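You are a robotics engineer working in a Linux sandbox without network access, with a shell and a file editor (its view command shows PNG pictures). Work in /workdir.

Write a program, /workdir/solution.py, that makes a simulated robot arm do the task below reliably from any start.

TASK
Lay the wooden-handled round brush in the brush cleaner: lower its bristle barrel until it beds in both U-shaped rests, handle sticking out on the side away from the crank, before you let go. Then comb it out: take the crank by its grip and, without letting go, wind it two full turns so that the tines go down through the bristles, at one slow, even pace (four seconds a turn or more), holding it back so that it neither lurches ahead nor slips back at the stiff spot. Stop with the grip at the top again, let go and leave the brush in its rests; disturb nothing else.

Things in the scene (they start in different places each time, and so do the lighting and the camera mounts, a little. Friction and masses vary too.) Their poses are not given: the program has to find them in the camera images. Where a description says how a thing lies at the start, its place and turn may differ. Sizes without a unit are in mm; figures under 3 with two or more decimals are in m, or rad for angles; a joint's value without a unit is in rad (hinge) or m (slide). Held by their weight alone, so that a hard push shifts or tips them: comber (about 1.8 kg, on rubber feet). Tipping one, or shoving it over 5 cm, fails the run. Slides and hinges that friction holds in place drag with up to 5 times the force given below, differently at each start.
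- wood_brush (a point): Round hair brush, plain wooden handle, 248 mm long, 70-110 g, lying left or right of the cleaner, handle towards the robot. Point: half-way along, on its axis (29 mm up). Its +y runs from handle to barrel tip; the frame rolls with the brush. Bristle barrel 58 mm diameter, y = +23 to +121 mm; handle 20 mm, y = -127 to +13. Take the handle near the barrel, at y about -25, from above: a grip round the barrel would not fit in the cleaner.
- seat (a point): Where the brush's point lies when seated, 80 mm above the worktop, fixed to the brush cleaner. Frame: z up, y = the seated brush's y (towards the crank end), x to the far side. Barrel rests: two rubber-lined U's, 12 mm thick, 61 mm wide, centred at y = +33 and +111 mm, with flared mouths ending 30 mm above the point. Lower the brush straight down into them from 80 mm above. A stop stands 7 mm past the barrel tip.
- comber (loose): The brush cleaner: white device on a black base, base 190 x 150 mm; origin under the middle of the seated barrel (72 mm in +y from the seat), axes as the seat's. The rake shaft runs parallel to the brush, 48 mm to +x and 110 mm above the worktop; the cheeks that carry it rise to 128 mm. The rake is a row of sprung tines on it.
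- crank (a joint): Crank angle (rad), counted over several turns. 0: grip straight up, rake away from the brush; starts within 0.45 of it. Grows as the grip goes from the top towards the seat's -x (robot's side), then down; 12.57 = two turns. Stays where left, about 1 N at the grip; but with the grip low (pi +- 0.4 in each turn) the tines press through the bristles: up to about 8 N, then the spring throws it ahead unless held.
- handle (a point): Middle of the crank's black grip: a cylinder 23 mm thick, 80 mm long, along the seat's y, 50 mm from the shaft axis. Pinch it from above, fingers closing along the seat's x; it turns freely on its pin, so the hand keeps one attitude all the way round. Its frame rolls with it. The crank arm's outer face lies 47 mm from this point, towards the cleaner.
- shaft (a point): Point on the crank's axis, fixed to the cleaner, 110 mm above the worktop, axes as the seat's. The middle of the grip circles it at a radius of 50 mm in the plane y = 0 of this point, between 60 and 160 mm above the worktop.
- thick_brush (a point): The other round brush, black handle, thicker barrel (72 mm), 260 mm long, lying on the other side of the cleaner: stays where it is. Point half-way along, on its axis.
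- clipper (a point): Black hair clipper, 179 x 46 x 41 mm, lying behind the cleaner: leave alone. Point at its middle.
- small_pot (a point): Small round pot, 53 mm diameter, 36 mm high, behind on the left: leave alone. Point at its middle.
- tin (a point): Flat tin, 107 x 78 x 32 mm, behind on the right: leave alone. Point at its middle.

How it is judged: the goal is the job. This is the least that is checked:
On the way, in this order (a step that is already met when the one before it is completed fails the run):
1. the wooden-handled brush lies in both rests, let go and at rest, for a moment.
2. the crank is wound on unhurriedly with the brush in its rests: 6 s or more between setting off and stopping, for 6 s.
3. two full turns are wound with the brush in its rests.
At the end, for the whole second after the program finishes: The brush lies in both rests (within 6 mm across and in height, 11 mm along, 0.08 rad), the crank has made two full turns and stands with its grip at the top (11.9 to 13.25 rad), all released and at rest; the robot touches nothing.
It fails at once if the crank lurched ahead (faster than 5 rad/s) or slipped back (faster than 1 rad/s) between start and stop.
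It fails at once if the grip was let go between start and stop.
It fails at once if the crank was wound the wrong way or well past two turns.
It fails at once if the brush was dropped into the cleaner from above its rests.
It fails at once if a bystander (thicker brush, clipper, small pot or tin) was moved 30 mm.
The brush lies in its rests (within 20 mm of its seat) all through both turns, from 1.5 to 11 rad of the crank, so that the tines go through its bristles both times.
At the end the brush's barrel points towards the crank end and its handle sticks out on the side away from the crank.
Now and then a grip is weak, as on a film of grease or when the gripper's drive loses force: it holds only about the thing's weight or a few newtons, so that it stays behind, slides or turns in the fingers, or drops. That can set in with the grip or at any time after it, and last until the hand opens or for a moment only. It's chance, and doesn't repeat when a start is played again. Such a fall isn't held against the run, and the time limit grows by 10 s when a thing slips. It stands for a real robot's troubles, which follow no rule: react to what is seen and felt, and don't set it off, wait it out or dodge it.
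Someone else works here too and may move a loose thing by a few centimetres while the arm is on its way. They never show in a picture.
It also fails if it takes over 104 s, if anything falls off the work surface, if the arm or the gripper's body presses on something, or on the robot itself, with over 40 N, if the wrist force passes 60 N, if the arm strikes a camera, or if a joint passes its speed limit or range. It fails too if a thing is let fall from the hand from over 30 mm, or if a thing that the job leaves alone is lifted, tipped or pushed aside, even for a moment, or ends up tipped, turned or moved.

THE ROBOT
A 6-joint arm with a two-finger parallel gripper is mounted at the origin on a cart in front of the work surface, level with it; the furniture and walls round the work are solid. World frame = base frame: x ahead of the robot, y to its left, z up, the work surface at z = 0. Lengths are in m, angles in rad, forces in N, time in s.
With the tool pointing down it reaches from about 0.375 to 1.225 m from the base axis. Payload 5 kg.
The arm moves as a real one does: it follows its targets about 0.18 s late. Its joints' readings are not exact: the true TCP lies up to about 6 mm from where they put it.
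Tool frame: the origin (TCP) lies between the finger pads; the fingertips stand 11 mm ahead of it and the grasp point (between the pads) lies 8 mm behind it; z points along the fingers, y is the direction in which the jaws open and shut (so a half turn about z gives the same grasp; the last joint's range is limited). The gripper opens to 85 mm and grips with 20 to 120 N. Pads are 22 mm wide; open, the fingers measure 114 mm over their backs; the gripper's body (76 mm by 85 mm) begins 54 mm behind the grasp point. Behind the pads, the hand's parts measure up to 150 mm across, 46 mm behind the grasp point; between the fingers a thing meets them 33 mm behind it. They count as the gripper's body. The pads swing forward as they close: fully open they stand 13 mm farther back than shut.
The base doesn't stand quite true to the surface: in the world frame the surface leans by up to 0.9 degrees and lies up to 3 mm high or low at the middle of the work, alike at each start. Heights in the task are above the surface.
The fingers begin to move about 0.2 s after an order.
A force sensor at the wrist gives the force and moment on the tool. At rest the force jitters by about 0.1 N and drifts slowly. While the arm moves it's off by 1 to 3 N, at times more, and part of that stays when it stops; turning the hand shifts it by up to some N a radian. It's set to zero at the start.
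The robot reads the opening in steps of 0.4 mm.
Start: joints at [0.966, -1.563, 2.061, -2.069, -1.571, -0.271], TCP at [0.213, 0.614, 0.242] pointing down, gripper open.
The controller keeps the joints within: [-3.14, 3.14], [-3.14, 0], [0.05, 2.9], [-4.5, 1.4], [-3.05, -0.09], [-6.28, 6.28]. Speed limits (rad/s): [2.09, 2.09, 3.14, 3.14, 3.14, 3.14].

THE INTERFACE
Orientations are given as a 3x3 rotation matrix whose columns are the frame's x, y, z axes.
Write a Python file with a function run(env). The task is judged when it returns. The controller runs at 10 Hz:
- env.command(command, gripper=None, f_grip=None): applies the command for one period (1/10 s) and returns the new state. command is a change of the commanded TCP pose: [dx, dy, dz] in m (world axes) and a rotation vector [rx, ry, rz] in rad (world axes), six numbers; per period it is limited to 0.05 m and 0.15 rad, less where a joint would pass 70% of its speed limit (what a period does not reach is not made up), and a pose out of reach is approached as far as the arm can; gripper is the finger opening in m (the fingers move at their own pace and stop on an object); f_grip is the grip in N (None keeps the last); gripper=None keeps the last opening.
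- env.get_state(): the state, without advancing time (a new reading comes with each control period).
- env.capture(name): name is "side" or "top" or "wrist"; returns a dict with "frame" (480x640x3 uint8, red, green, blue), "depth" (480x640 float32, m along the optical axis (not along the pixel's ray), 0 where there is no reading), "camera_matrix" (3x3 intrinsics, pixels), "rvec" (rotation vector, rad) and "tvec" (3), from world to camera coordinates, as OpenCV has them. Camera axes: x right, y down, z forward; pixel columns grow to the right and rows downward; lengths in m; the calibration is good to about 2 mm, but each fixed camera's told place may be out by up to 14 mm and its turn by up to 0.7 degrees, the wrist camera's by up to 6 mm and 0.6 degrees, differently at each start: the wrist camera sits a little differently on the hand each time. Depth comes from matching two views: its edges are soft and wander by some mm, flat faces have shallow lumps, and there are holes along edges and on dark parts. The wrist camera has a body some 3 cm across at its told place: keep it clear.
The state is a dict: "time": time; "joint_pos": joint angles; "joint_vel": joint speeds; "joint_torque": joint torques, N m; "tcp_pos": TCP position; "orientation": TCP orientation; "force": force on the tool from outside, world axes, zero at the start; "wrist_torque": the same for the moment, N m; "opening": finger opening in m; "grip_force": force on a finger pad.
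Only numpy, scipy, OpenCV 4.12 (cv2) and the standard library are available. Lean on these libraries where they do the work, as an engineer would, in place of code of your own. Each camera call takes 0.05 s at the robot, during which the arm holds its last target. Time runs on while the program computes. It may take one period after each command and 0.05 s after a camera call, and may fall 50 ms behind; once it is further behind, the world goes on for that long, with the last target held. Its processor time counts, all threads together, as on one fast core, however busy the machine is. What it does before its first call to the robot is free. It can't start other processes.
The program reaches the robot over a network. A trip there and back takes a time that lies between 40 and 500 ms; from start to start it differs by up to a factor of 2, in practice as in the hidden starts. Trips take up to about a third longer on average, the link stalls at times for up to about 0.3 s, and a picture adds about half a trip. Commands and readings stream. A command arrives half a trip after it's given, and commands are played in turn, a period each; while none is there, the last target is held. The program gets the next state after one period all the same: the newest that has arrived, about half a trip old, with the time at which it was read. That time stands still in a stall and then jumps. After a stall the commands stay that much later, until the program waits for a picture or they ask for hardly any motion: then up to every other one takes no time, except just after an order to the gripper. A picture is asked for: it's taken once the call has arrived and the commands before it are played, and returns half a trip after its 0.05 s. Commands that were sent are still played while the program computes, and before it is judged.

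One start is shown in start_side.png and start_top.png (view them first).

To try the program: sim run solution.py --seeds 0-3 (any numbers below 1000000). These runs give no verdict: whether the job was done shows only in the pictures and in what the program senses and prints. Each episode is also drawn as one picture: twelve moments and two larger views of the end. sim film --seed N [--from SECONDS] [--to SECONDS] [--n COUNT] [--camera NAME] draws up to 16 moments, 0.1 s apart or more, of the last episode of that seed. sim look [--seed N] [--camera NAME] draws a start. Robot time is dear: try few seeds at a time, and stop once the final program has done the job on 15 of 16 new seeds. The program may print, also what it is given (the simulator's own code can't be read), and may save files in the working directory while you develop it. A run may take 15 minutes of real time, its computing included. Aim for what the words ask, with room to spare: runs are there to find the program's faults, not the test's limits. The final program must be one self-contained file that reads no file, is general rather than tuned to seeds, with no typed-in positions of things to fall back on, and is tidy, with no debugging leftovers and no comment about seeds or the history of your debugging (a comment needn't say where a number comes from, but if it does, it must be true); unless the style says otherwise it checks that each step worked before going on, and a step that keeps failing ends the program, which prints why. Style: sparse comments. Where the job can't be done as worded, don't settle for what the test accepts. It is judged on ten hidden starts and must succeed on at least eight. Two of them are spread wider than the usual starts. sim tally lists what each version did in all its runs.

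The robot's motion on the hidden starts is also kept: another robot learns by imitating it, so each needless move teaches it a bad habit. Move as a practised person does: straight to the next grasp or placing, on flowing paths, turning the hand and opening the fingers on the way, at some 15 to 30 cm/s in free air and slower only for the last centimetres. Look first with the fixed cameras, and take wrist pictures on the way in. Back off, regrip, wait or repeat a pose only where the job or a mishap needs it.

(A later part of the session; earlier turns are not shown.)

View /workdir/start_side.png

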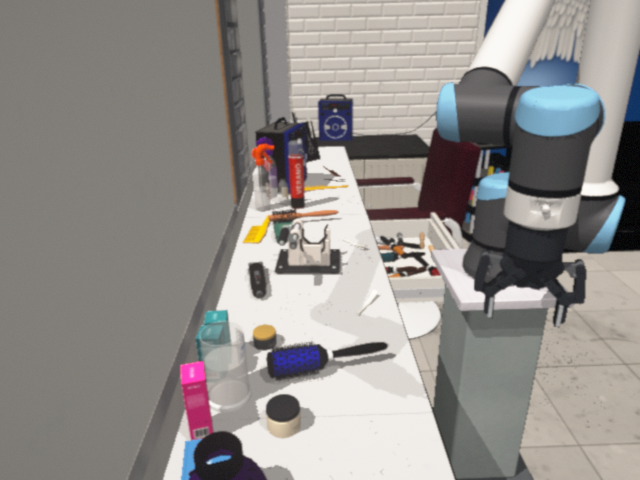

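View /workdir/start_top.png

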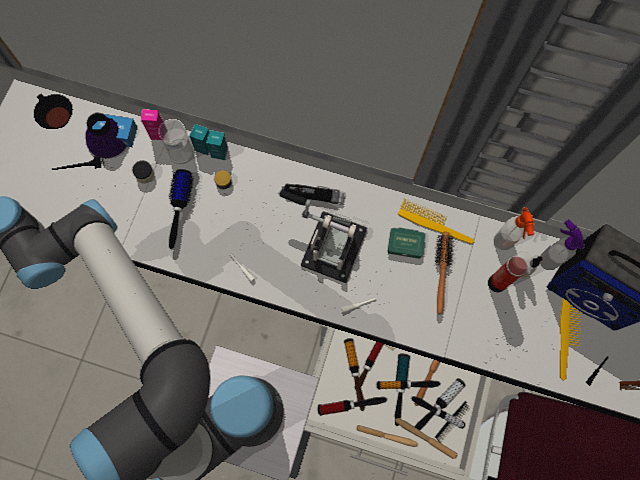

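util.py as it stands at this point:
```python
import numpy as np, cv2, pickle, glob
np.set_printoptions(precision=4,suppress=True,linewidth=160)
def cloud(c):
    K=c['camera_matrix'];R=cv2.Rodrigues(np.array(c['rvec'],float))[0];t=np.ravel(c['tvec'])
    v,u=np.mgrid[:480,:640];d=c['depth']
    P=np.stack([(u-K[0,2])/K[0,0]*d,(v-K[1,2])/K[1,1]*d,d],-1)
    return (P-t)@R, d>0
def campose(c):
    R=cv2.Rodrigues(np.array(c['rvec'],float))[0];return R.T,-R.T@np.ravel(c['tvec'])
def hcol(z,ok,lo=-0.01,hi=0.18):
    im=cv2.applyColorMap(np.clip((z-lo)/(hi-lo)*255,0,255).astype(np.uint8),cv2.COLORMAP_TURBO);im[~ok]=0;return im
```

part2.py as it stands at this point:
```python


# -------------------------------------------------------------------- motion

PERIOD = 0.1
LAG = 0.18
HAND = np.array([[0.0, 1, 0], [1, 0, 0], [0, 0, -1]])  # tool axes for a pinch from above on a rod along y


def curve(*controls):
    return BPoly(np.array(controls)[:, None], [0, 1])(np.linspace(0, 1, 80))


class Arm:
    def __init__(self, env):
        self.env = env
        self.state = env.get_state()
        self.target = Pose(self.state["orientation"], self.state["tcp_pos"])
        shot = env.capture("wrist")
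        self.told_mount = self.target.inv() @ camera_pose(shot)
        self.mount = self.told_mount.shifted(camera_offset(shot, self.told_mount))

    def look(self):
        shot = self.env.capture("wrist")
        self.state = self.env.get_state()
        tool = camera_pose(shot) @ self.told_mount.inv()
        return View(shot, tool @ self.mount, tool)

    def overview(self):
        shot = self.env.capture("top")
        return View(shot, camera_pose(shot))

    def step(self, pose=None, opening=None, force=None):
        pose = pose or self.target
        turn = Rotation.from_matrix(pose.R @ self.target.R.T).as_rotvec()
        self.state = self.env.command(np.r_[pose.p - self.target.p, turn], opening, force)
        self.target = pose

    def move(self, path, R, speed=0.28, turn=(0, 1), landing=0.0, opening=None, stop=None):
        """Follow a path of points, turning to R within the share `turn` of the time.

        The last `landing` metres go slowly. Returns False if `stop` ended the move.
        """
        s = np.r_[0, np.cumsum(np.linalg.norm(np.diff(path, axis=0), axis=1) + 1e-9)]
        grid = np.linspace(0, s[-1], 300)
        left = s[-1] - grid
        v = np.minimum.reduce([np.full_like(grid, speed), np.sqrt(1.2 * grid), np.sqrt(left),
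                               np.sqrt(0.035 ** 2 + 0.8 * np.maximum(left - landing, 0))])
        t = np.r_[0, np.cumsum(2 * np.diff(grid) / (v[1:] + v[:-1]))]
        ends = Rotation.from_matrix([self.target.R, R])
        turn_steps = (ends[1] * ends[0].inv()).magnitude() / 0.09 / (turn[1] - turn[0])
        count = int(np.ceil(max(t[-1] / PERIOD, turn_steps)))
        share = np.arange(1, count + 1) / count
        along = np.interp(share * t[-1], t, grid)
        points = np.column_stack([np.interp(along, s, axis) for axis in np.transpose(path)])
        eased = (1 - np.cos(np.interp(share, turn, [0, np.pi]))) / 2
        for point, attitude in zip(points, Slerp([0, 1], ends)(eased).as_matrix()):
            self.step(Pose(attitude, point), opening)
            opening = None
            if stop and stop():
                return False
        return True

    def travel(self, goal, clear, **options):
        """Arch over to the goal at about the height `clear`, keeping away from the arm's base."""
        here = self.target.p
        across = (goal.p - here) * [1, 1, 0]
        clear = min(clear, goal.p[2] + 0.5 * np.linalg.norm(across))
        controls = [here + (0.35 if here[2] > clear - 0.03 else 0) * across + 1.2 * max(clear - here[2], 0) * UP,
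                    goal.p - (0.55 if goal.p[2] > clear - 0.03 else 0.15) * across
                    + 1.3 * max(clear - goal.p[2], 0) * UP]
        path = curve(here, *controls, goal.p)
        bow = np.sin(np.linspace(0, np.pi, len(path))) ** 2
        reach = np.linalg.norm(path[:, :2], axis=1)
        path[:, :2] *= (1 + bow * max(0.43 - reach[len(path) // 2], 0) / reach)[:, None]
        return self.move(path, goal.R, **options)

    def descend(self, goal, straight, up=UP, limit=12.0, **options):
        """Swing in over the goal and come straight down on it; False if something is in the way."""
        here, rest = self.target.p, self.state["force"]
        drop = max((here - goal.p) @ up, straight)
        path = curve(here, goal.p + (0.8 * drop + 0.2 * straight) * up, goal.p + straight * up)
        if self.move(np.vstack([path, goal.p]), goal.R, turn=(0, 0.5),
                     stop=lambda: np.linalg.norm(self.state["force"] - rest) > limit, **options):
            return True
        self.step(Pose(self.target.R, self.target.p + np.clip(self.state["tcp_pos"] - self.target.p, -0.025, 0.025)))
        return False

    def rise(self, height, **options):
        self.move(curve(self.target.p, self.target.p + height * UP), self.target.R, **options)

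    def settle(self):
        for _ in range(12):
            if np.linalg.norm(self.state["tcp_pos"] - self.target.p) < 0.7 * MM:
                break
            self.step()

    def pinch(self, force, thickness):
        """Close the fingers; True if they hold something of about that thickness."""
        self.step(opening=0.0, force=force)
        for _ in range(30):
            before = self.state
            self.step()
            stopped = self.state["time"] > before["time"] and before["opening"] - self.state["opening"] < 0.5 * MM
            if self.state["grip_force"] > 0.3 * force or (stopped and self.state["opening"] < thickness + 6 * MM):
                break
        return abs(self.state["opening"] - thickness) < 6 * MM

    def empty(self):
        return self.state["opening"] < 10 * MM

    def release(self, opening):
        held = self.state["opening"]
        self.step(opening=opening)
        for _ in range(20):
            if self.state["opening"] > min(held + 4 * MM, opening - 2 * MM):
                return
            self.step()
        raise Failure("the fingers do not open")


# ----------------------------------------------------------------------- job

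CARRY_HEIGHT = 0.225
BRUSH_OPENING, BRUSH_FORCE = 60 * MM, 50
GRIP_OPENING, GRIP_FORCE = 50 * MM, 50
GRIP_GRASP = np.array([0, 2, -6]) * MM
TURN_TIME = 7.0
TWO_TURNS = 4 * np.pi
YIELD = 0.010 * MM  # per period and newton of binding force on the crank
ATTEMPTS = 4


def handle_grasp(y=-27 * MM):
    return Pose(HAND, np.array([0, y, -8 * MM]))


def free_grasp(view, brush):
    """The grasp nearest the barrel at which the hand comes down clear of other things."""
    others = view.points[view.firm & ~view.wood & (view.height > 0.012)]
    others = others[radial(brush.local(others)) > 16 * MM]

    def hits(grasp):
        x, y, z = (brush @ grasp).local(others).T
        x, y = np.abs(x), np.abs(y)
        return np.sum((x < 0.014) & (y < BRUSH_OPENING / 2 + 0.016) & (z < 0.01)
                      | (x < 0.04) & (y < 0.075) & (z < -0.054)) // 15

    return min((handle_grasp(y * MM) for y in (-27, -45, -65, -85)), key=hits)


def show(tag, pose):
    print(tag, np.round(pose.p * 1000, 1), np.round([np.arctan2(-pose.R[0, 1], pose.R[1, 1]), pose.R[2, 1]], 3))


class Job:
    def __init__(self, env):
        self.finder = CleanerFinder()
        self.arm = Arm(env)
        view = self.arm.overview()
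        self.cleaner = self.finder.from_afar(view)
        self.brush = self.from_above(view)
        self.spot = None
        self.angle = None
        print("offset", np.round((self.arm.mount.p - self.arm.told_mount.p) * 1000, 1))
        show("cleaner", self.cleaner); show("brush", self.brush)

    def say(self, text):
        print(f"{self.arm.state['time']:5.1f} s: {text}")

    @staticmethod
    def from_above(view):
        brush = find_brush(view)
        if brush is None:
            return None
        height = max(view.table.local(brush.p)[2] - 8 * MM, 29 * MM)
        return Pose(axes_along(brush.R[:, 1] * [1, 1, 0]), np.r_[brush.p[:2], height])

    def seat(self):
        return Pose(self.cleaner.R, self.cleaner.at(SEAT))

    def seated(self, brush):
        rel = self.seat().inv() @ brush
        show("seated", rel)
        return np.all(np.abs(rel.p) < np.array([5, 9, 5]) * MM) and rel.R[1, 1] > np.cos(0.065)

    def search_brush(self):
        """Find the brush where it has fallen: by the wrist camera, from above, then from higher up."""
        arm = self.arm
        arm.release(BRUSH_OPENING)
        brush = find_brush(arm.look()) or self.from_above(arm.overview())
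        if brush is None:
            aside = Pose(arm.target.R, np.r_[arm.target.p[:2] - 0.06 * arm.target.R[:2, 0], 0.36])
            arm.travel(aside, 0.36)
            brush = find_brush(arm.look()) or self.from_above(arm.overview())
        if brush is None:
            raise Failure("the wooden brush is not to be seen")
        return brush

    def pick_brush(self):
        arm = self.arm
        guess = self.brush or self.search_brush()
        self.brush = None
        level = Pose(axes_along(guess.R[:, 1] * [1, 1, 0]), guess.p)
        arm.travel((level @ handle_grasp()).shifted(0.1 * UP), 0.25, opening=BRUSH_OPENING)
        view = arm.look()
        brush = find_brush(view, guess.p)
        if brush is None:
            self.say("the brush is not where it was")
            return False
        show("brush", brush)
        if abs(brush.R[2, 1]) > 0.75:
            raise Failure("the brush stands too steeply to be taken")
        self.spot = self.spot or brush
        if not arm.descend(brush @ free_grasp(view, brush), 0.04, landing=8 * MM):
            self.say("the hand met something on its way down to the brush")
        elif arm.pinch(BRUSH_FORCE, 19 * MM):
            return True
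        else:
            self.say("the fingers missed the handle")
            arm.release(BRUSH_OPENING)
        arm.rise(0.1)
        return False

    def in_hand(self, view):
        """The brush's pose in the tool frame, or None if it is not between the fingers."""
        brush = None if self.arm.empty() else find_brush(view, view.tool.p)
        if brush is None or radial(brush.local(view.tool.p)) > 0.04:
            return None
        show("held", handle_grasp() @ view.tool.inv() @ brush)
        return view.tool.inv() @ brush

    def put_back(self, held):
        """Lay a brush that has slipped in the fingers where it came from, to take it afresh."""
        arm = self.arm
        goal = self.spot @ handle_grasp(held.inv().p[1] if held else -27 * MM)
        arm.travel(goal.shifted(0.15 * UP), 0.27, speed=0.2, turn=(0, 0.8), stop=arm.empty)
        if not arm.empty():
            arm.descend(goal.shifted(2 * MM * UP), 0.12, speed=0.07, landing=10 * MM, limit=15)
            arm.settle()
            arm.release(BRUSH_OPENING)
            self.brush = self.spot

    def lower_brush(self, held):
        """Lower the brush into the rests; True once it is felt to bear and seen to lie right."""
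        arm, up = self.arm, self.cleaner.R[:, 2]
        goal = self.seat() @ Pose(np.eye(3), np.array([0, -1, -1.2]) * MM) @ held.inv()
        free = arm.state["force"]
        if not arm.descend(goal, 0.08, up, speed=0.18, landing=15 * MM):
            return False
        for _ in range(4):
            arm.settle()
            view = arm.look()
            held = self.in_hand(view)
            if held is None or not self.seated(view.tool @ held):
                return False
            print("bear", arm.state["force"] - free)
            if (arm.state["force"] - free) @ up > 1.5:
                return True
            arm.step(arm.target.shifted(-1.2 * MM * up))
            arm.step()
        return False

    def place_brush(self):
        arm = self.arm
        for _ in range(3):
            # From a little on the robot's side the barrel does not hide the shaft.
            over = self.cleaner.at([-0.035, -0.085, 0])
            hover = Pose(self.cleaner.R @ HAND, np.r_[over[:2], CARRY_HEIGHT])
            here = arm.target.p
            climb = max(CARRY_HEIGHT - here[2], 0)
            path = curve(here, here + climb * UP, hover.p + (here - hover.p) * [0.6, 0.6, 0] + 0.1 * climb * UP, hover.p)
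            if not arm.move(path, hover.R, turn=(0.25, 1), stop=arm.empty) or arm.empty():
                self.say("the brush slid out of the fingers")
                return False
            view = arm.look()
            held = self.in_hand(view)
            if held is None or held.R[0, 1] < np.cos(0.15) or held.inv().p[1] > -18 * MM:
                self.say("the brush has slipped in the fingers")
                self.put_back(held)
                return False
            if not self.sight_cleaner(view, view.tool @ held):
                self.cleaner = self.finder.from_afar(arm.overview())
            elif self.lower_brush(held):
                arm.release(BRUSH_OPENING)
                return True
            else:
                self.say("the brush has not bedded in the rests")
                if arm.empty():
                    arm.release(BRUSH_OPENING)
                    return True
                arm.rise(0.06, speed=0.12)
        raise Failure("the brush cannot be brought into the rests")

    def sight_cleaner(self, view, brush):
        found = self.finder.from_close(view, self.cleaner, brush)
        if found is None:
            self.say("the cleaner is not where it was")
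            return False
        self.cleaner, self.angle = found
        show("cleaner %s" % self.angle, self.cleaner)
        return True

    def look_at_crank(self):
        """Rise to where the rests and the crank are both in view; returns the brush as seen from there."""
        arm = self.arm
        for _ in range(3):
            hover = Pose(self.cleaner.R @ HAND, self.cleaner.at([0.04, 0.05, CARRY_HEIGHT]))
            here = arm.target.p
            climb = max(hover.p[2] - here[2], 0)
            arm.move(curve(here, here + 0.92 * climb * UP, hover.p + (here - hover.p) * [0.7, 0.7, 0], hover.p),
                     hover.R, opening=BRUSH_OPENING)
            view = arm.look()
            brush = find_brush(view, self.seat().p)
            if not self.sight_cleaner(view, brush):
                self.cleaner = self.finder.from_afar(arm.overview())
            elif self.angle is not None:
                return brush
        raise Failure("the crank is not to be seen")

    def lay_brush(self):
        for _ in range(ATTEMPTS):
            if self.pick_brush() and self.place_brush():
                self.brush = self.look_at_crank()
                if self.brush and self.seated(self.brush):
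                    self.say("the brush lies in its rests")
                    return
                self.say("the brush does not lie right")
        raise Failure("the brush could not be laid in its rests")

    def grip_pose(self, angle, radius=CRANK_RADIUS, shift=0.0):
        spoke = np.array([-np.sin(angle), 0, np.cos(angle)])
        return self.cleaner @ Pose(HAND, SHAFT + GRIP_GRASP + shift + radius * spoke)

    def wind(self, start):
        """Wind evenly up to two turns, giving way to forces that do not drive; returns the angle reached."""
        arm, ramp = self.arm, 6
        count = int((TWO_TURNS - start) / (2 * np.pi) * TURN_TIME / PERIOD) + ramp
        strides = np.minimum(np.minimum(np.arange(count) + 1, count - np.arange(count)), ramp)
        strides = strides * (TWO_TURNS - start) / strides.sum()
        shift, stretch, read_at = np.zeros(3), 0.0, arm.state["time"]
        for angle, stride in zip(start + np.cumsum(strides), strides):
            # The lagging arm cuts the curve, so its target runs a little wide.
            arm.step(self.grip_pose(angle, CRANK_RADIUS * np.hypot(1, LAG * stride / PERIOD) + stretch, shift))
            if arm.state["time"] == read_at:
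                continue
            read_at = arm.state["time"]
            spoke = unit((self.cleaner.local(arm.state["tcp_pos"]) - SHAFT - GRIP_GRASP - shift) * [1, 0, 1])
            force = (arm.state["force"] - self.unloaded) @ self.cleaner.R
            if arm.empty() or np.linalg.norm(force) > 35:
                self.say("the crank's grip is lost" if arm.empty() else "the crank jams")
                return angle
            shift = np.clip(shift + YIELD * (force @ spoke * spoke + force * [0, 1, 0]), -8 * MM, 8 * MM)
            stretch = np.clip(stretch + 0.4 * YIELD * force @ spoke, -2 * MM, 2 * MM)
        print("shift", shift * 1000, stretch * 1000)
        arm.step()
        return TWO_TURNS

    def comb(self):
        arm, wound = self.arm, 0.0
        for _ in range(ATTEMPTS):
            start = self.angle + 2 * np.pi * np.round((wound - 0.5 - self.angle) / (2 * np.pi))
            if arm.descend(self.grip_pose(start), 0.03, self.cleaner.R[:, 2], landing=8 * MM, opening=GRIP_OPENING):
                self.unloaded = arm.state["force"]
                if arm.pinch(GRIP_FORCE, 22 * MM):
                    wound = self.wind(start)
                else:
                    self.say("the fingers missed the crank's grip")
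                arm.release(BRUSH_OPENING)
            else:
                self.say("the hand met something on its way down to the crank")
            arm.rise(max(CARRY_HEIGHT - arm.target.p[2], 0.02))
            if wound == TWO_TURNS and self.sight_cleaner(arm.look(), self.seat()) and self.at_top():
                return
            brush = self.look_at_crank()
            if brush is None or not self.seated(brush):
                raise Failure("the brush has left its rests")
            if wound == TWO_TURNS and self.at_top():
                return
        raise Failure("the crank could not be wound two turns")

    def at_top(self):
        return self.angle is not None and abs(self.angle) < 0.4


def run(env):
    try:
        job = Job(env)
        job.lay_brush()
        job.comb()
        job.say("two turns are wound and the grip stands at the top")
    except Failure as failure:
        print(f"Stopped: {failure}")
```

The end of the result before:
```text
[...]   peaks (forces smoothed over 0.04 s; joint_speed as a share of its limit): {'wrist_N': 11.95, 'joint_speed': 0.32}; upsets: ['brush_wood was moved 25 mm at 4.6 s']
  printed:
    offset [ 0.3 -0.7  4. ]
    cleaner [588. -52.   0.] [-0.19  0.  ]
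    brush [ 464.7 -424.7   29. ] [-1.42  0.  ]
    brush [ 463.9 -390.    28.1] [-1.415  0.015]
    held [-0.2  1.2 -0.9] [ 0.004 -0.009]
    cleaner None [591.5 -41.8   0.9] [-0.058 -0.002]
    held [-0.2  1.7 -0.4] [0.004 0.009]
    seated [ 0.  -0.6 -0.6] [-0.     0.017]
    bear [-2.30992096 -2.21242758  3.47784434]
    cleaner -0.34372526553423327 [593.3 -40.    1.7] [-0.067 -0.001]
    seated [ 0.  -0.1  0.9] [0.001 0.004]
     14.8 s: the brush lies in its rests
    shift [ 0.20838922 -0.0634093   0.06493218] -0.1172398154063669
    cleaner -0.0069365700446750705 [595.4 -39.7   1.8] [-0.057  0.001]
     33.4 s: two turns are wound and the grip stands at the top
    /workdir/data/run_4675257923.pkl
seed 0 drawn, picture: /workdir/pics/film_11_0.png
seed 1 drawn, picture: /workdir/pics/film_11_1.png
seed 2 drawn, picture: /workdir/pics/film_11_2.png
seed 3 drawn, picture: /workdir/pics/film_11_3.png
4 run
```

```bash
cd /workdir; cat > t2.py <<'E'
from util import *
import sys
exec(open('part1.py').read()+open('part2.py').read())
F=CleanerFinder();rows=[];plots=[]
for f in sys.argv[1:]:
    s0,L=pickle.load(open(f,'rb'));C=[e for e in L if e[0]=='cap'];tool=Pose(s0['orientation'],s0['tcp_pos'])
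    m=tool.inv()@camera_pose(C[0][2]);off=camera_offset(C[0][2],m);g=F.from_afar(View(C[1][2],camera_pose(C[1][2])));print(f)
    rows.append(np.hstack([cv2.resize(e[2]['frame'][...,::-1],(480,360),interpolation=cv2.INTER_AREA) for e in C[2:6]]))
    for k,e in enumerate(C):
        if e[1]!='wrist':continue
        c=e[2];tool=camera_pose(c)@m.inv();v=View(c,tool@m.shifted(off),tool);b=find_brush(v)
        print(k,'n',v.table.R[:2,2],'tool',tool.p, 'yaw %.2f'%np.arctan2(tool.R[1,0],tool.R[0,0]))
        if k>2:
            r=F.from_close(v,g,b)
            if r: g=r[0];show('    cl',g)
            if r and b and k>3: show('    rel',(g.inv()@b).shifted(-SEAT))
    S=[e[3] for e in L if e[0]=='cmd'];t=np.array([s['time'] for s in S]);Fo=np.array([s['force'] for s in S])@g.R
    im=np.full((300,1920,3),255,np.uint8)
    for y in range(-15,16,5): im[min(299,150-y*10)]=200
    for j,col in enumerate([(0,0,255),(0,160,0),(255,0,0)]): cv2.polylines(im,[np.c_[t*50,150-Fo[:,j]*10].astype(np.int32)],False,col)
    plots.append(im)
cv2.imwrite('m.png',np.vstack(rows));cv2.imwrite('d.png',np.vstack(plots))
E
python3 t2.py data/run_4674865341.pkl data/run_4674844516.pkl data/run_4676523099.pkl data/run_4675257923.pkl
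```

View /workdir/m.png

View /workdir/d.png

```text
data/run_4674865341.pkl
0 n [-0.0074 -0.0108] tool [0.213  0.6141 0.2423] yaw 1.24
2 n [-0.0159 -0.0059] tool [ 0.5027 -0.4429  0.128 ] yaw 0.10
3 n [-0.0108 -0.0001] tool [ 0.4789 -0.1639  0.2259] yaw 1.19
    cl [529.5 -80.9   0.1] [-0.259  0.003]
4 n [-0.0106  0.0006] tool [ 0.5034 -0.1784  0.0715] yaw 1.32
5 n [-0.0113 -0.0008] tool [ 0.5737 -0.0519  0.2255] yaw 1.31
    cl [531.3 -81.    0.6] [-0.245  0.004]
    rel [-1.9  1.3  1.1] [-0.022  0.004]
6 n [-0.0115 -0.0029] tool [0.6169 0.0644 0.2167] yaw 1.33
    cl [532.3 -79.5   0.7] [-0.248  0.006]
data/run_4674844516.pkl
0 n [-0.0135 -0.0083] tool [0.213  0.6141 0.2423] yaw 1.24
2 n [-0.0173 -0.0112] tool [0.3886 0.4388 0.1306] yaw -0.15
3 n [-0.0185  0.0011] tool [0.5441 0.0636 0.2255] yaw 1.72
    cl [573.1 114.8   2.3] [ 0.268 -0.006]
4 n [-0.0186  0.0019] tool [0.5988 0.017  0.0747] yaw 1.84
5 n [-0.0187 -0.0001] tool [0.5947 0.1636 0.2275] yaw 1.84
    cl [574.2 115.6   2.6] [ 0.267 -0.005]
    rel [-0.5  0.3  0.8] [-0.009  0.006]
6 n [-0.0189 -0.0011] tool [0.576  0.285  0.2167] yaw 1.84
    cl [574.3 116.8   2.9] [ 0.268 -0.004]
data/run_4676523099.pkl
0 n [-0.0203 -0.008 ] tool [0.213  0.6141 0.2423] yaw 1.24
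2 n [-0.0189 -0.0031] tool [0.5249 0.4309 0.1302] yaw -0.25
3 n [-0.0238  0.0026] tool [ 0.4686 -0.1632  0.2255] yaw 1.32
    cl [ 513.8 -102.4   -0. ] [-0.216  0.003]
4 n [-0.0235  0.0017] tool [ 0.4907 -0.2007  0.0712] yaw 1.36
5 n [-0.0242  0.001 ] tool [ 0.5539 -0.0709  0.2258] yaw 1.36
    cl [ 514.9 -101.4   -0.4] [-0.212  0.004]
    rel [-1.1  0.8  1.2] [-0.012  0.007]
6 n [-0.0246 -0.0013] tool [0.5929 0.0471 0.2165] yaw 1.36
    cl [514.6 -94.9  -0.7] [-0.245  0.007]
data/run_4675257923.pkl
0 n [-0.0107 -0.0091] tool [0.213  0.6141 0.2423] yaw 1.24
2 n [-0.014  -0.0015] tool [ 0.4367 -0.4214  0.1282] yaw 0.16
3 n [-0.0143  0.0031] tool [ 0.5341 -0.1382  0.226 ] yaw 1.33
    cl [591.5 -41.8   0.9] [-0.058 -0.002]
4 n [-0.0145  0.0037] tool [ 0.5847 -0.1427  0.0726] yaw 1.51
5 n [-0.016   0.0017] tool [ 0.6282 -0.0034  0.2261] yaw 1.51
    cl [593.3 -40.    1.7] [-0.067 -0.001]
    rel [ 0.  -0.1  0.9] [0.001 0.004]
6 n [-0.015  -0.0005] tool [0.65   0.1186 0.2167] yaw 1.50
    cl [595.4 -40.    1.8] [-0.058  0.001]
```

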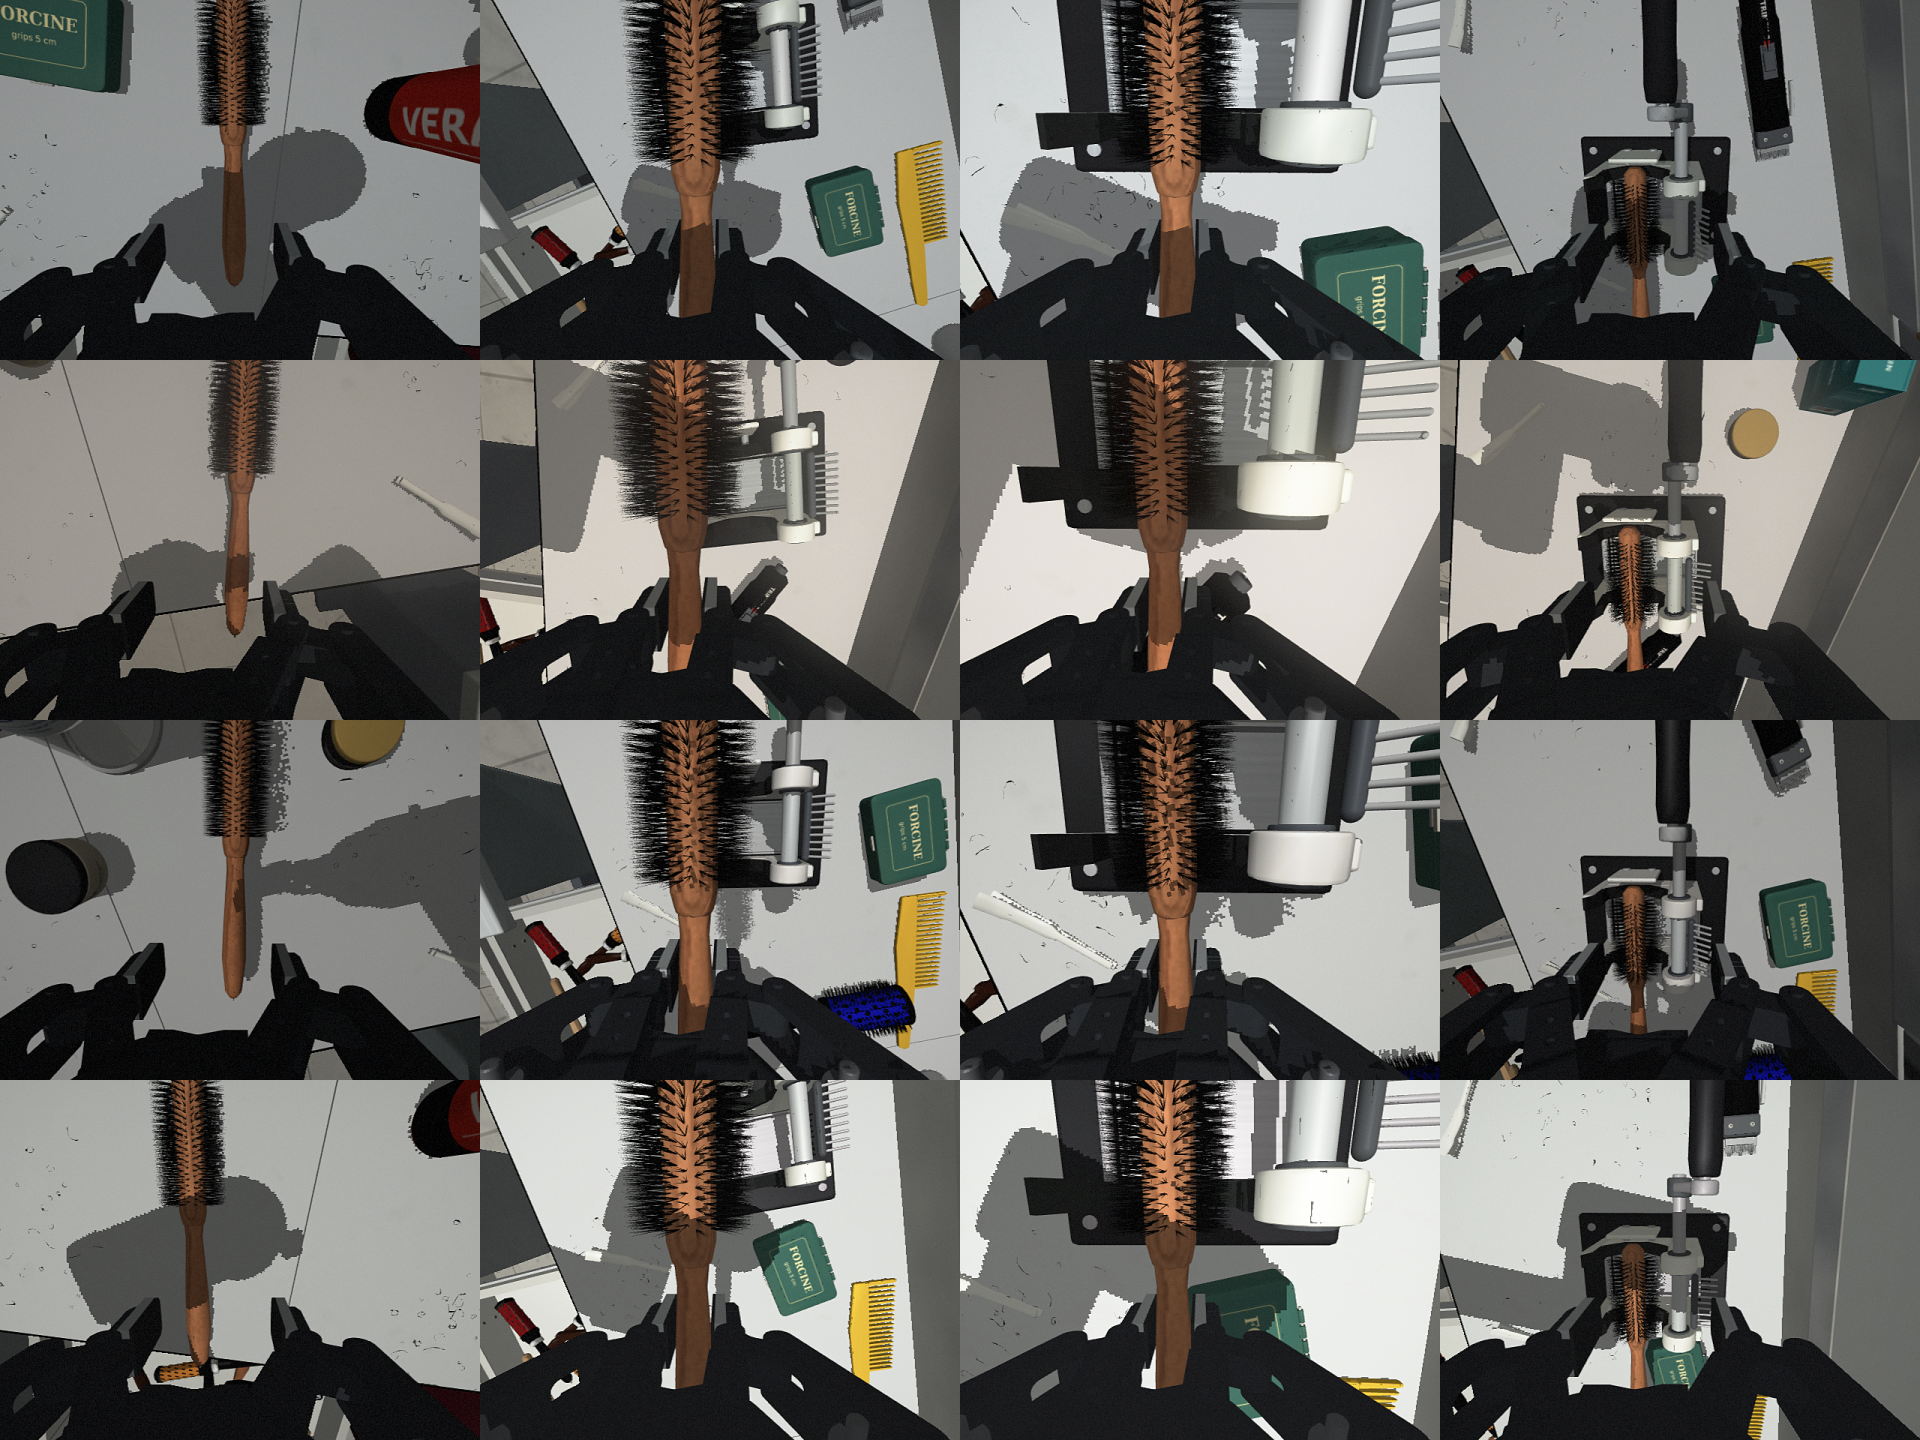

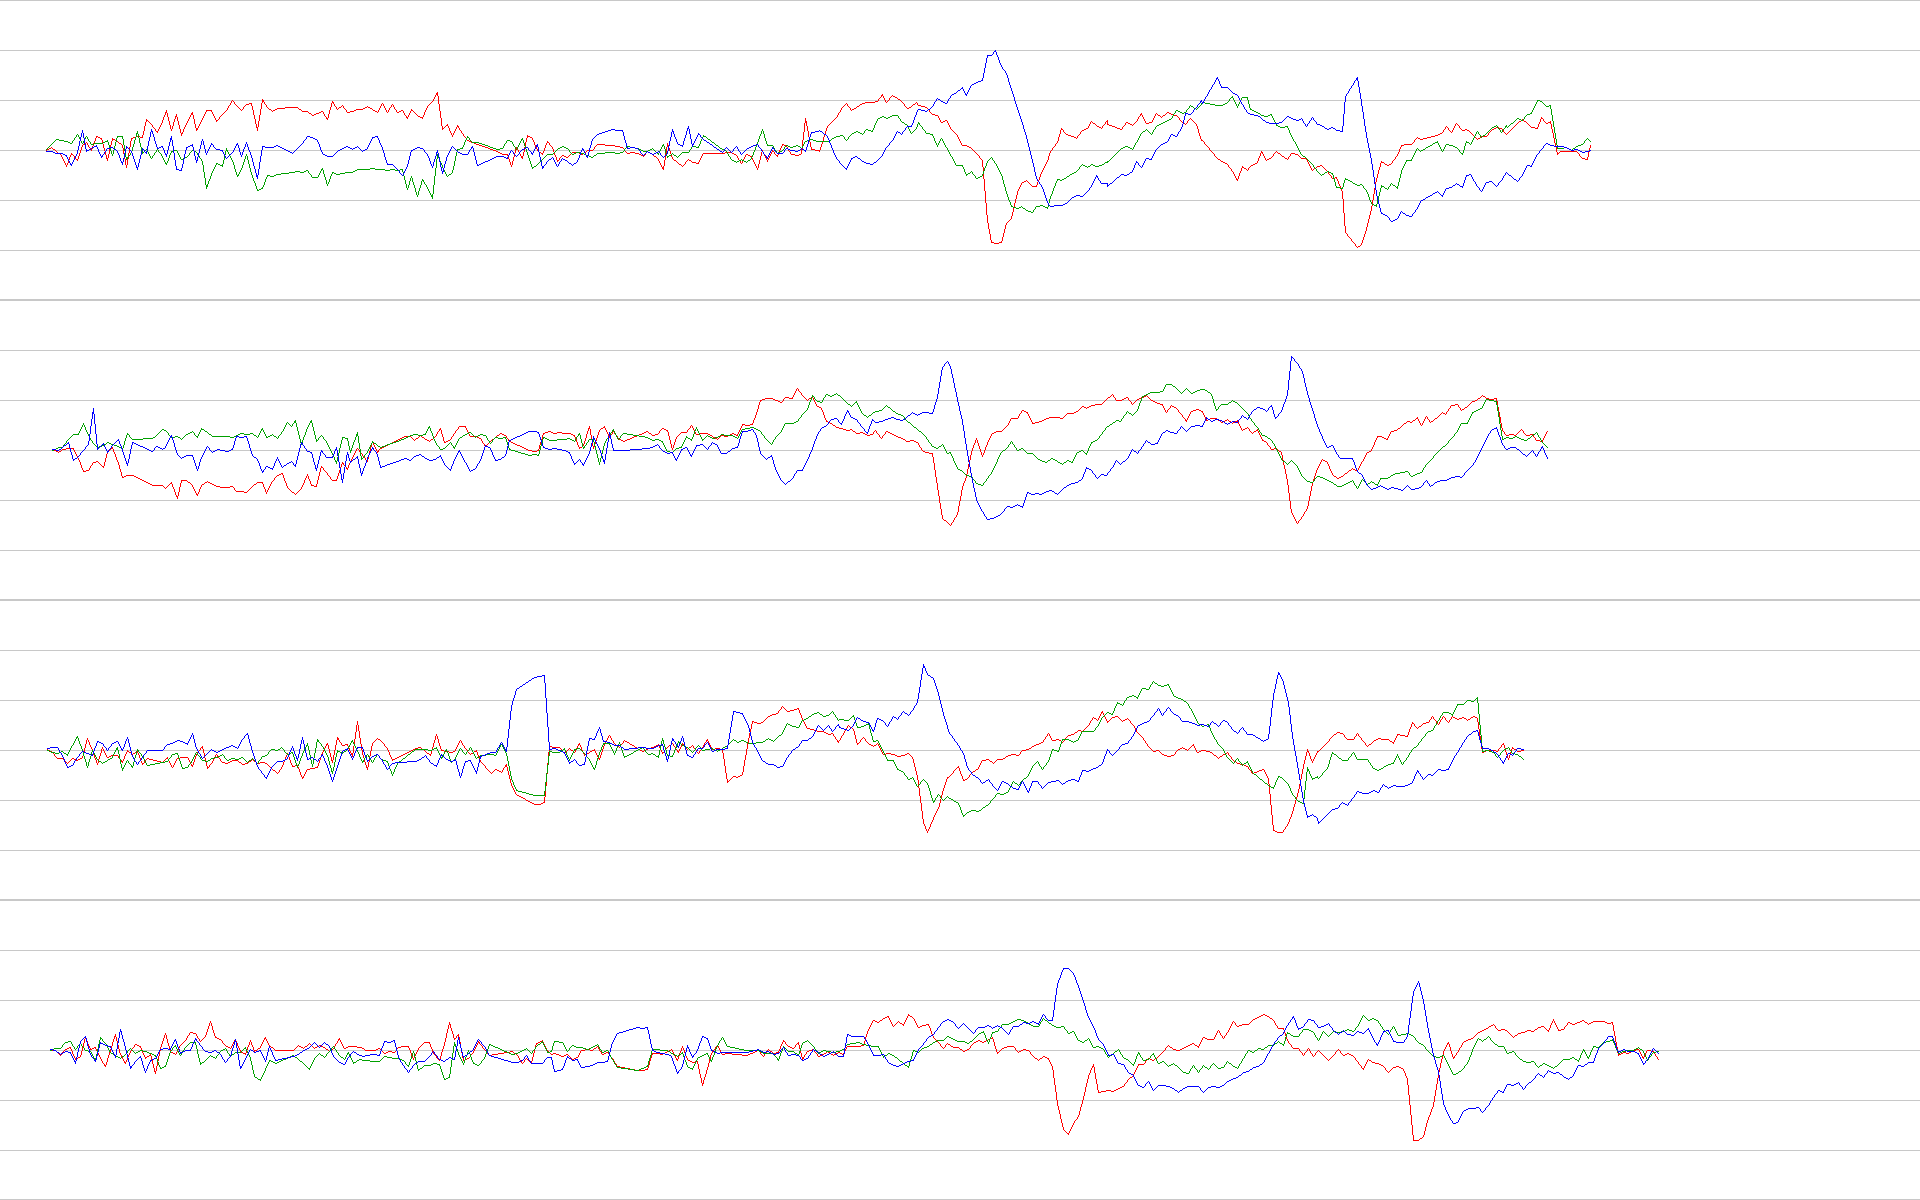

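```bash
cd /workdir; python3 - <<'E'
s=open('part2.py').read()
s=s.replace("np.array([0, -1, -1.2]) * MM","np.array([0, -1, -0.2]) * MM").replace("@ up > 1.5:","@ up > 1.2:")
s=s.replace('''            path = curve(here, here + climb * UP, hover.p + (here - hover.p) * [0.6, 0.6, 0] + 0.1 * climb * UP, hover.p)
''','''            arch = 0.25 if self.cleaner.local(here)[1] > 0.1 else 0.05
            path = curve(here, here + (0.9 + arch) * climb * UP,
                         hover.p + (here - hover.p) * [0.6, 0.6, 0] + arch * climb * UP, hover.p)
''')
s=s.replace('''        level = Pose(axes_along(guess.R[:, 1] * [1, 1, 0]), guess.p)
        arm.travel((level @ handle_grasp()).shifted(0.1 * UP), 0.25, opening=BRUSH_OPENING)
''','''        hover = (Pose(axes_along(guess.R[:, 1] * [1, 1, 0]), guess.p) @ handle_grasp()).shifted(0.1 * UP)
        behind = (arm.target.p - hover.p) * [1, 1, 0]
        arm.travel(hover.shifted(behind * 0.02 / max(np.linalg.norm(behind), 0.02)), 0.25, opening=BRUSH_OPENING)
''')
open('part2.py','w').write(s)
E
cat part1.py part2.py wrap.py > dev.py; sim run dev.py --seeds 4-11
```

```text
seed 4: ran (34.99 s, 0.71 s of it while the program computed)
  peaks (forces smoothed over 0.04 s; joint_speed as a share of its limit): {'wrist_N': 11.47, 'joint_speed': 0.32}
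  printed:
    offset [-0.4 -0.4 -3.2]
    cleaner [539.  90.   0.] [-0.27  0.  ]
    brush [ 443.  -348.9   29. ] [-1.606  0.   ]
    brush [ 463.3 -351.8   27.8] [-1.584  0.015]
    held [-0.1  0.7 -0.8] [ 0.005 -0.009]
    cleaner None [5.423e+02 9.370e+01 3.000e-01] [-0.227  0.003]
    held [-0.1  1.1 -0.6] [ 0.007 -0.003]
    seated [-0.  -0.7 -0. ] [0.002 0.006]
    bear [-0.63049693 -0.1272792   0.80638461]
    held [-0.4  0.9 -0.1] [0.007 0.011]
    seated [-0.2 -0.9 -0.6] [0.002 0.02 ]
    bear [-3.10955267 -2.76523352  4.40164551]
    cleaner 0.0625435954285139 [5.441e+02 9.270e+01 5.000e-01] [-0.207  0.004]
    seated [-1.5  1.7  1.3] [-0.015  0.003]
     15.2 s: the brush lies in its rests
    shift [0.24631372 0.51239293 0.40469205] -0.2630506115863645
    cleaner 0.004260929498038024 [5.449e+02 9.470e+01 5.000e-01] [-0.212  0.005]
     33.5 s: two turns are wound and the grip stands at the top
    /workdir/data/run_4782531659.pkl
seed 5: ran (47.13 s, 0.66 s of it while the program computed)
  peaks (forces smoothed over 0.04 s; joint_speed as a share of its limit): {'wrist_N': 17.52, 'joint_speed': 0.36}
  printed:
    offset [-3.5 -1.9 -0.7]
    cleaner [464. -34.   0.] [-0.15  0.  ]
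    brush [ 409.8 -379.2   29. ] [-2.161  0.   ]
    brush [ 413.5 -376.2   26.6] [-2.146  0.02 ]
    held [-0.2  0.8 -7.9] [ 0.001 -0.214]
     10.3 s: the brush has slipped in the fingers
    brush [ 414.2 -376.9   26.4] [-2.15   0.019]
    held [-0.2 -0.3 -0.5] [-0.004 -0.013]
    cleaner None [463.1 -29.9  -2.1] [-0.116  0.001]
    held [-0.3 -0.3 -0.2] [-0.001  0.004]
    seated [-0.1 -1.2  0.3] [0.003 0.016]
    bear [-2.81686535 -2.30745276  3.38835703]
    cleaner -0.3491177301986979 [464.5 -27.8  -2.3] [-0.128  0.003]
    seated [-0.2 -0.9  1.5] [0.013 0.011]
     27.0 s: the brush lies in its rests
    shift [-2.35820058 -0.27259092  1.29867889] 0.08386967612831604
    cleaner -0.019608169355889656 [462.7 -27.5  -2.7] [-0.124  0.006]
     45.7 s: two turns are wound and the grip stands at the top
    /workdir/data/run_4793564103.pkl
seed 6: ran (44.61 s, 0.82 s of it while the program computed)
  peaks (forces smoothed over 0.04 s; joint_speed as a share of its limit): {'wrist_N': 12.79, 'joint_speed': 0.31}
  printed:
    offset [ 1.  -2.3  5.8]
    cleaner [ 558. -127.    0.] [0.15 0.  ]
    brush [ 419.  -318.5   29. ] [-1.318  0.   ]
    brush [ 421.4 -313.1   27.3] [-1.307  0.015]
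    held [-0.3 -0.  -0.9] [ 0.004 -0.008]
    cleaner None [ 548.9 -130.5   -0.7] [ 0.204 -0.009]
    held [-0.2  0.1 -0.6] [0.003 0.001]
    seated [-0.  -0.9  0.2] [-0.001  0.009]
    bear [-0.97030889 -1.09977737  1.74347444]
    cleaner -0.33107238244398773 [ 5.505e+02 -1.288e+02  2.000e-01] [ 0.192 -0.007]
    seated [ 0.4 -1.   1.2] [0.008 0.006]
     14.9 s: the brush lies in its rests
    shift [-1.04533762 -0.16976462 -0.28361336] -0.7864794965069205
    cleaner 3.034785316053534 [ 5.437e+02 -7.840e+01  5.000e-01] [ 0.186 -0.006]
    cleaner 3.076146094162435 [ 5.442e+02 -7.990e+01  4.000e-01] [ 0.204 -0.007]
    seated [-2.2 -1.   3.3] [-0.012 -0.013]
    shift [ 0.16408793 -0.57158489  0.24314829] -0.1155702154720663
    cleaner 0.0013063666144028908 [546.2 -79.3   0.6] [ 0.21  -0.005]
     43.1 s: two turns are wound and the grip stands at the top
    /workdir/data/run_4792862083.pkl
seed 7: ran (41.84 s, 0.78 s of it while the program computed)
  peaks (forces smoothed over 0.04 s; joint_speed as a share of its limit): {'wrist_N': 14.29, 'joint_speed': 0.54}
  printed:
    offset [0.9 1.4 2.6]
    cleaner [576. -45.   0.] [-0.19  0.  ]
    brush [472.7 242.2  29. ] [-1.657  0.   ]
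    brush [472.5 243.9  29.4] [-1.65   0.015]
    held [-0.1  2.2 -0.8] [ 0.002 -0.011]
    cleaner None [571.1 -51.9  -0. ] [-0.137 -0.004]
    held [-0.2  1.3 -0.2] [0.004 0.007]
    seated [-0.1 -2.   0.5] [0.002 0.018]
    bear [-2.92479884 -1.74175896  4.53831409]
    cleaner -0.12845003420141 [573.1 -50.9   0.6] [-0.154 -0.002]
    seated [ 1.  -2.1  1.1] [0.018 0.011]
     12.9 s: the brush lies in its rests
    shift [-3.20883442  0.20434907  0.23882436] -0.07745453795704815
    cleaner 3.166628571111846 [592.5 -24.    1.2] [-0.103 -0.001]
    cleaner -3.120351585274372 [591.1 -24.4   0.9] [-0.108 -0.003]
    seated [-2.6 -0.6  3.2] [-0.015 -0.006]
    shift [ 0.21331377 -0.66212313  0.28267066] -0.04232899748744754
    cleaner -0.00012840114231063126 [593.  -23.3   1.4] [-0.106 -0.001]
     40.4 s: two turns are wound and the grip stands at the top
    /workdir/data/run_4791298684.pkl
seed 8: stopped at 6.02 s: the force at the wrist passed 60 N (6.02 s, 0.4 s of it while the program computed)
  peaks (forces smoothed over 0.04 s; joint_speed as a share of its limit): {'wrist_N': 71.13, 'joint_speed': 0.32}
  printed:
    offset [1.9 1.7 3.1]
    cleaner [ 517. -112.    0.] [0.12 0.  ]
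    brush [ 566.5 -587.5  139.1] [-0.486 -0.   ]
seed 9: ran (37.73 s, 0.87 s of it while the program computed)
  peaks (forces smoothed over 0.04 s; joint_speed as a share of its limit): {'wrist_N': 10.92, 'joint_speed': 0.58}; upsets: ['brush_wood was moved 22 mm at 2.5 s']
  printed:
    offset [ 0.6 -2.8  3.3]
    cleaner [ 625. -105.    0.] [0.15 0.  ]
    brush [511.1 393.   29. ] [-1.973  0.   ]
    brush [485.  384.5  31. ] [-1.941  0.025]
    held [-0.1 -0.9 -1.2] [ 0.    -0.013]
      8.3 s: the cleaner is not where it was
    held [ 0.  -0.8 -1.2] [-0.005 -0.01 ]
     11.1 s: the cleaner is not where it was
    held [-0.1 -1.4 -1.2] [-0.002 -0.016]
    cleaner None [ 608.7 -107.2    2.3] [0.173 0.002]
    held [-0.1 -0.8 -0.8] [0.001 0.003]
    seated [-0.1 -0.5  0.3] [0.004 0.019]
    bear [-2.45427484 -0.67880553  3.5730871 ]
    cleaner 0.18522928194430868 [ 609.6 -105.2    1.7] [0.171 0.003]
    seated [-0.9  0.4  0.8] [-0.007  0.009]
     18.4 s: the brush lies in its rests
    shift [ 0.74420438 -0.30923617  0.23252379] -0.03181009513368104
    cleaner 0.007703111927439267 [ 611.2 -103.2    0.9] [0.169 0.005]
     36.3 s: two turns are wound and the grip stands at the top
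    /workdir/data/run_4833631808.pkl
seed 10: ran (32.91 s, 0.66 s of it while the program computed)
  peaks (forces smoothed over 0.04 s; joint_speed as a share of its limit): {'wrist_N': 11.69, 'joint_speed': 0.52}
  printed:
    offset [ 4.2  3.3 -1.4]
    cleaner [415. -90.   0.] [-0.26  0.  ]
    brush [504.4 383.   29. ] [-1.679  0.   ]
    brush [511.3 380.6  30.6] [-1.654  0.02 ]
    held [ 0.1  1.  -0.7] [-0.002 -0.011]
    cleaner None [422.8 -96.1  -2.2] [-0.182  0.001]
    held [ 0.   1.1 -0.7] [-0.006 -0.005]
    seated [-0.  -0.9 -0. ] [-0.004  0.006]
    bear [0.41776744 0.8536034  1.70875854]
    cleaner -0.1785472508153313 [425.  -95.4  -2. ] [-0.196  0.003]
    seated [0.4 0.2 1.2] [0.006 0.011]
     13.2 s: the brush lies in its rests
    shift [-0.51302817 -0.20963741  0.3511317 ] -0.10959527603508218
    cleaner -0.005033294793576984 [426.7 -95.   -2.1] [-0.185  0.005]
     31.5 s: two turns are wound and the grip stands at the top
    /workdir/data/run_4821647541.pkl
seed 11: ran (36.69 s, 0.79 s of it while the program computed)
  peaks (forces smoothed over 0.04 s; joint_speed as a share of its limit): {'wrist_N': 15.7, 'joint_speed': 0.32}
  printed:
    offset [ 5.5 -1.9 -1. ]
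    cleaner [ 700. -259.    0.] [-0.08  0.  ]
    brush [ 436.2 -402.7   29. ] [-0.89  0.  ]
    brush [ 463.6 -402.4   28.6] [-0.89   0.012]
    held [-0.1  0.7 -1.4] [ 0.011 -0.009]
      9.6 s: the cleaner is not where it was
    held [-0.   0.  -1.3] [ 0.01  -0.012]
    cleaner None [553.4  -5.8   1.3] [-0.254  0.002]
    held [-0.3  0.5 -0.9] [0.013 0.005]
    seated [-0.4 -0.6  0.2] [0.003 0.017]
    bear [-3.41749136 -1.69453786  3.69009961]
    cleaner -0.28518455781863483 [ 5.55e+02 -4.40e+00  4.00e-01] [-0.264  0.005]
    seated [ 0.3 -0.5  1.2] [0.007 0.008]
     16.8 s: the brush lies in its rests
    shift [-2.89973654  0.05256165  1.27774335] 0.16432871658542358
    cleaner 0.014975423649283146 [ 5.561e+02 -4.200e+00  2.000e-01] [-0.251  0.006]
     35.2 s: two turns are wound and the grip stands at the top
    /workdir/data/run_4830643614.pkl
seed 4 drawn, picture: /workdir/pics/film_19_4.png
seed 5 drawn, picture: /workdir/pics/film_19_5.png
seed 6 drawn, picture: /workdir/pics/film_19_6.png
seed 7 drawn, picture: /workdir/pics/film_19_7.png
seed 8 drawn, picture: /workdir/pics/film_19_8.png
seed 9 drawn, picture: /workdir/pics/film_19_9.png
seed 10 drawn, picture: /workdir/pics/film_19_10.png
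seed 11 drawn, picture: /workdir/pics/film_19_11.png
8 run
```

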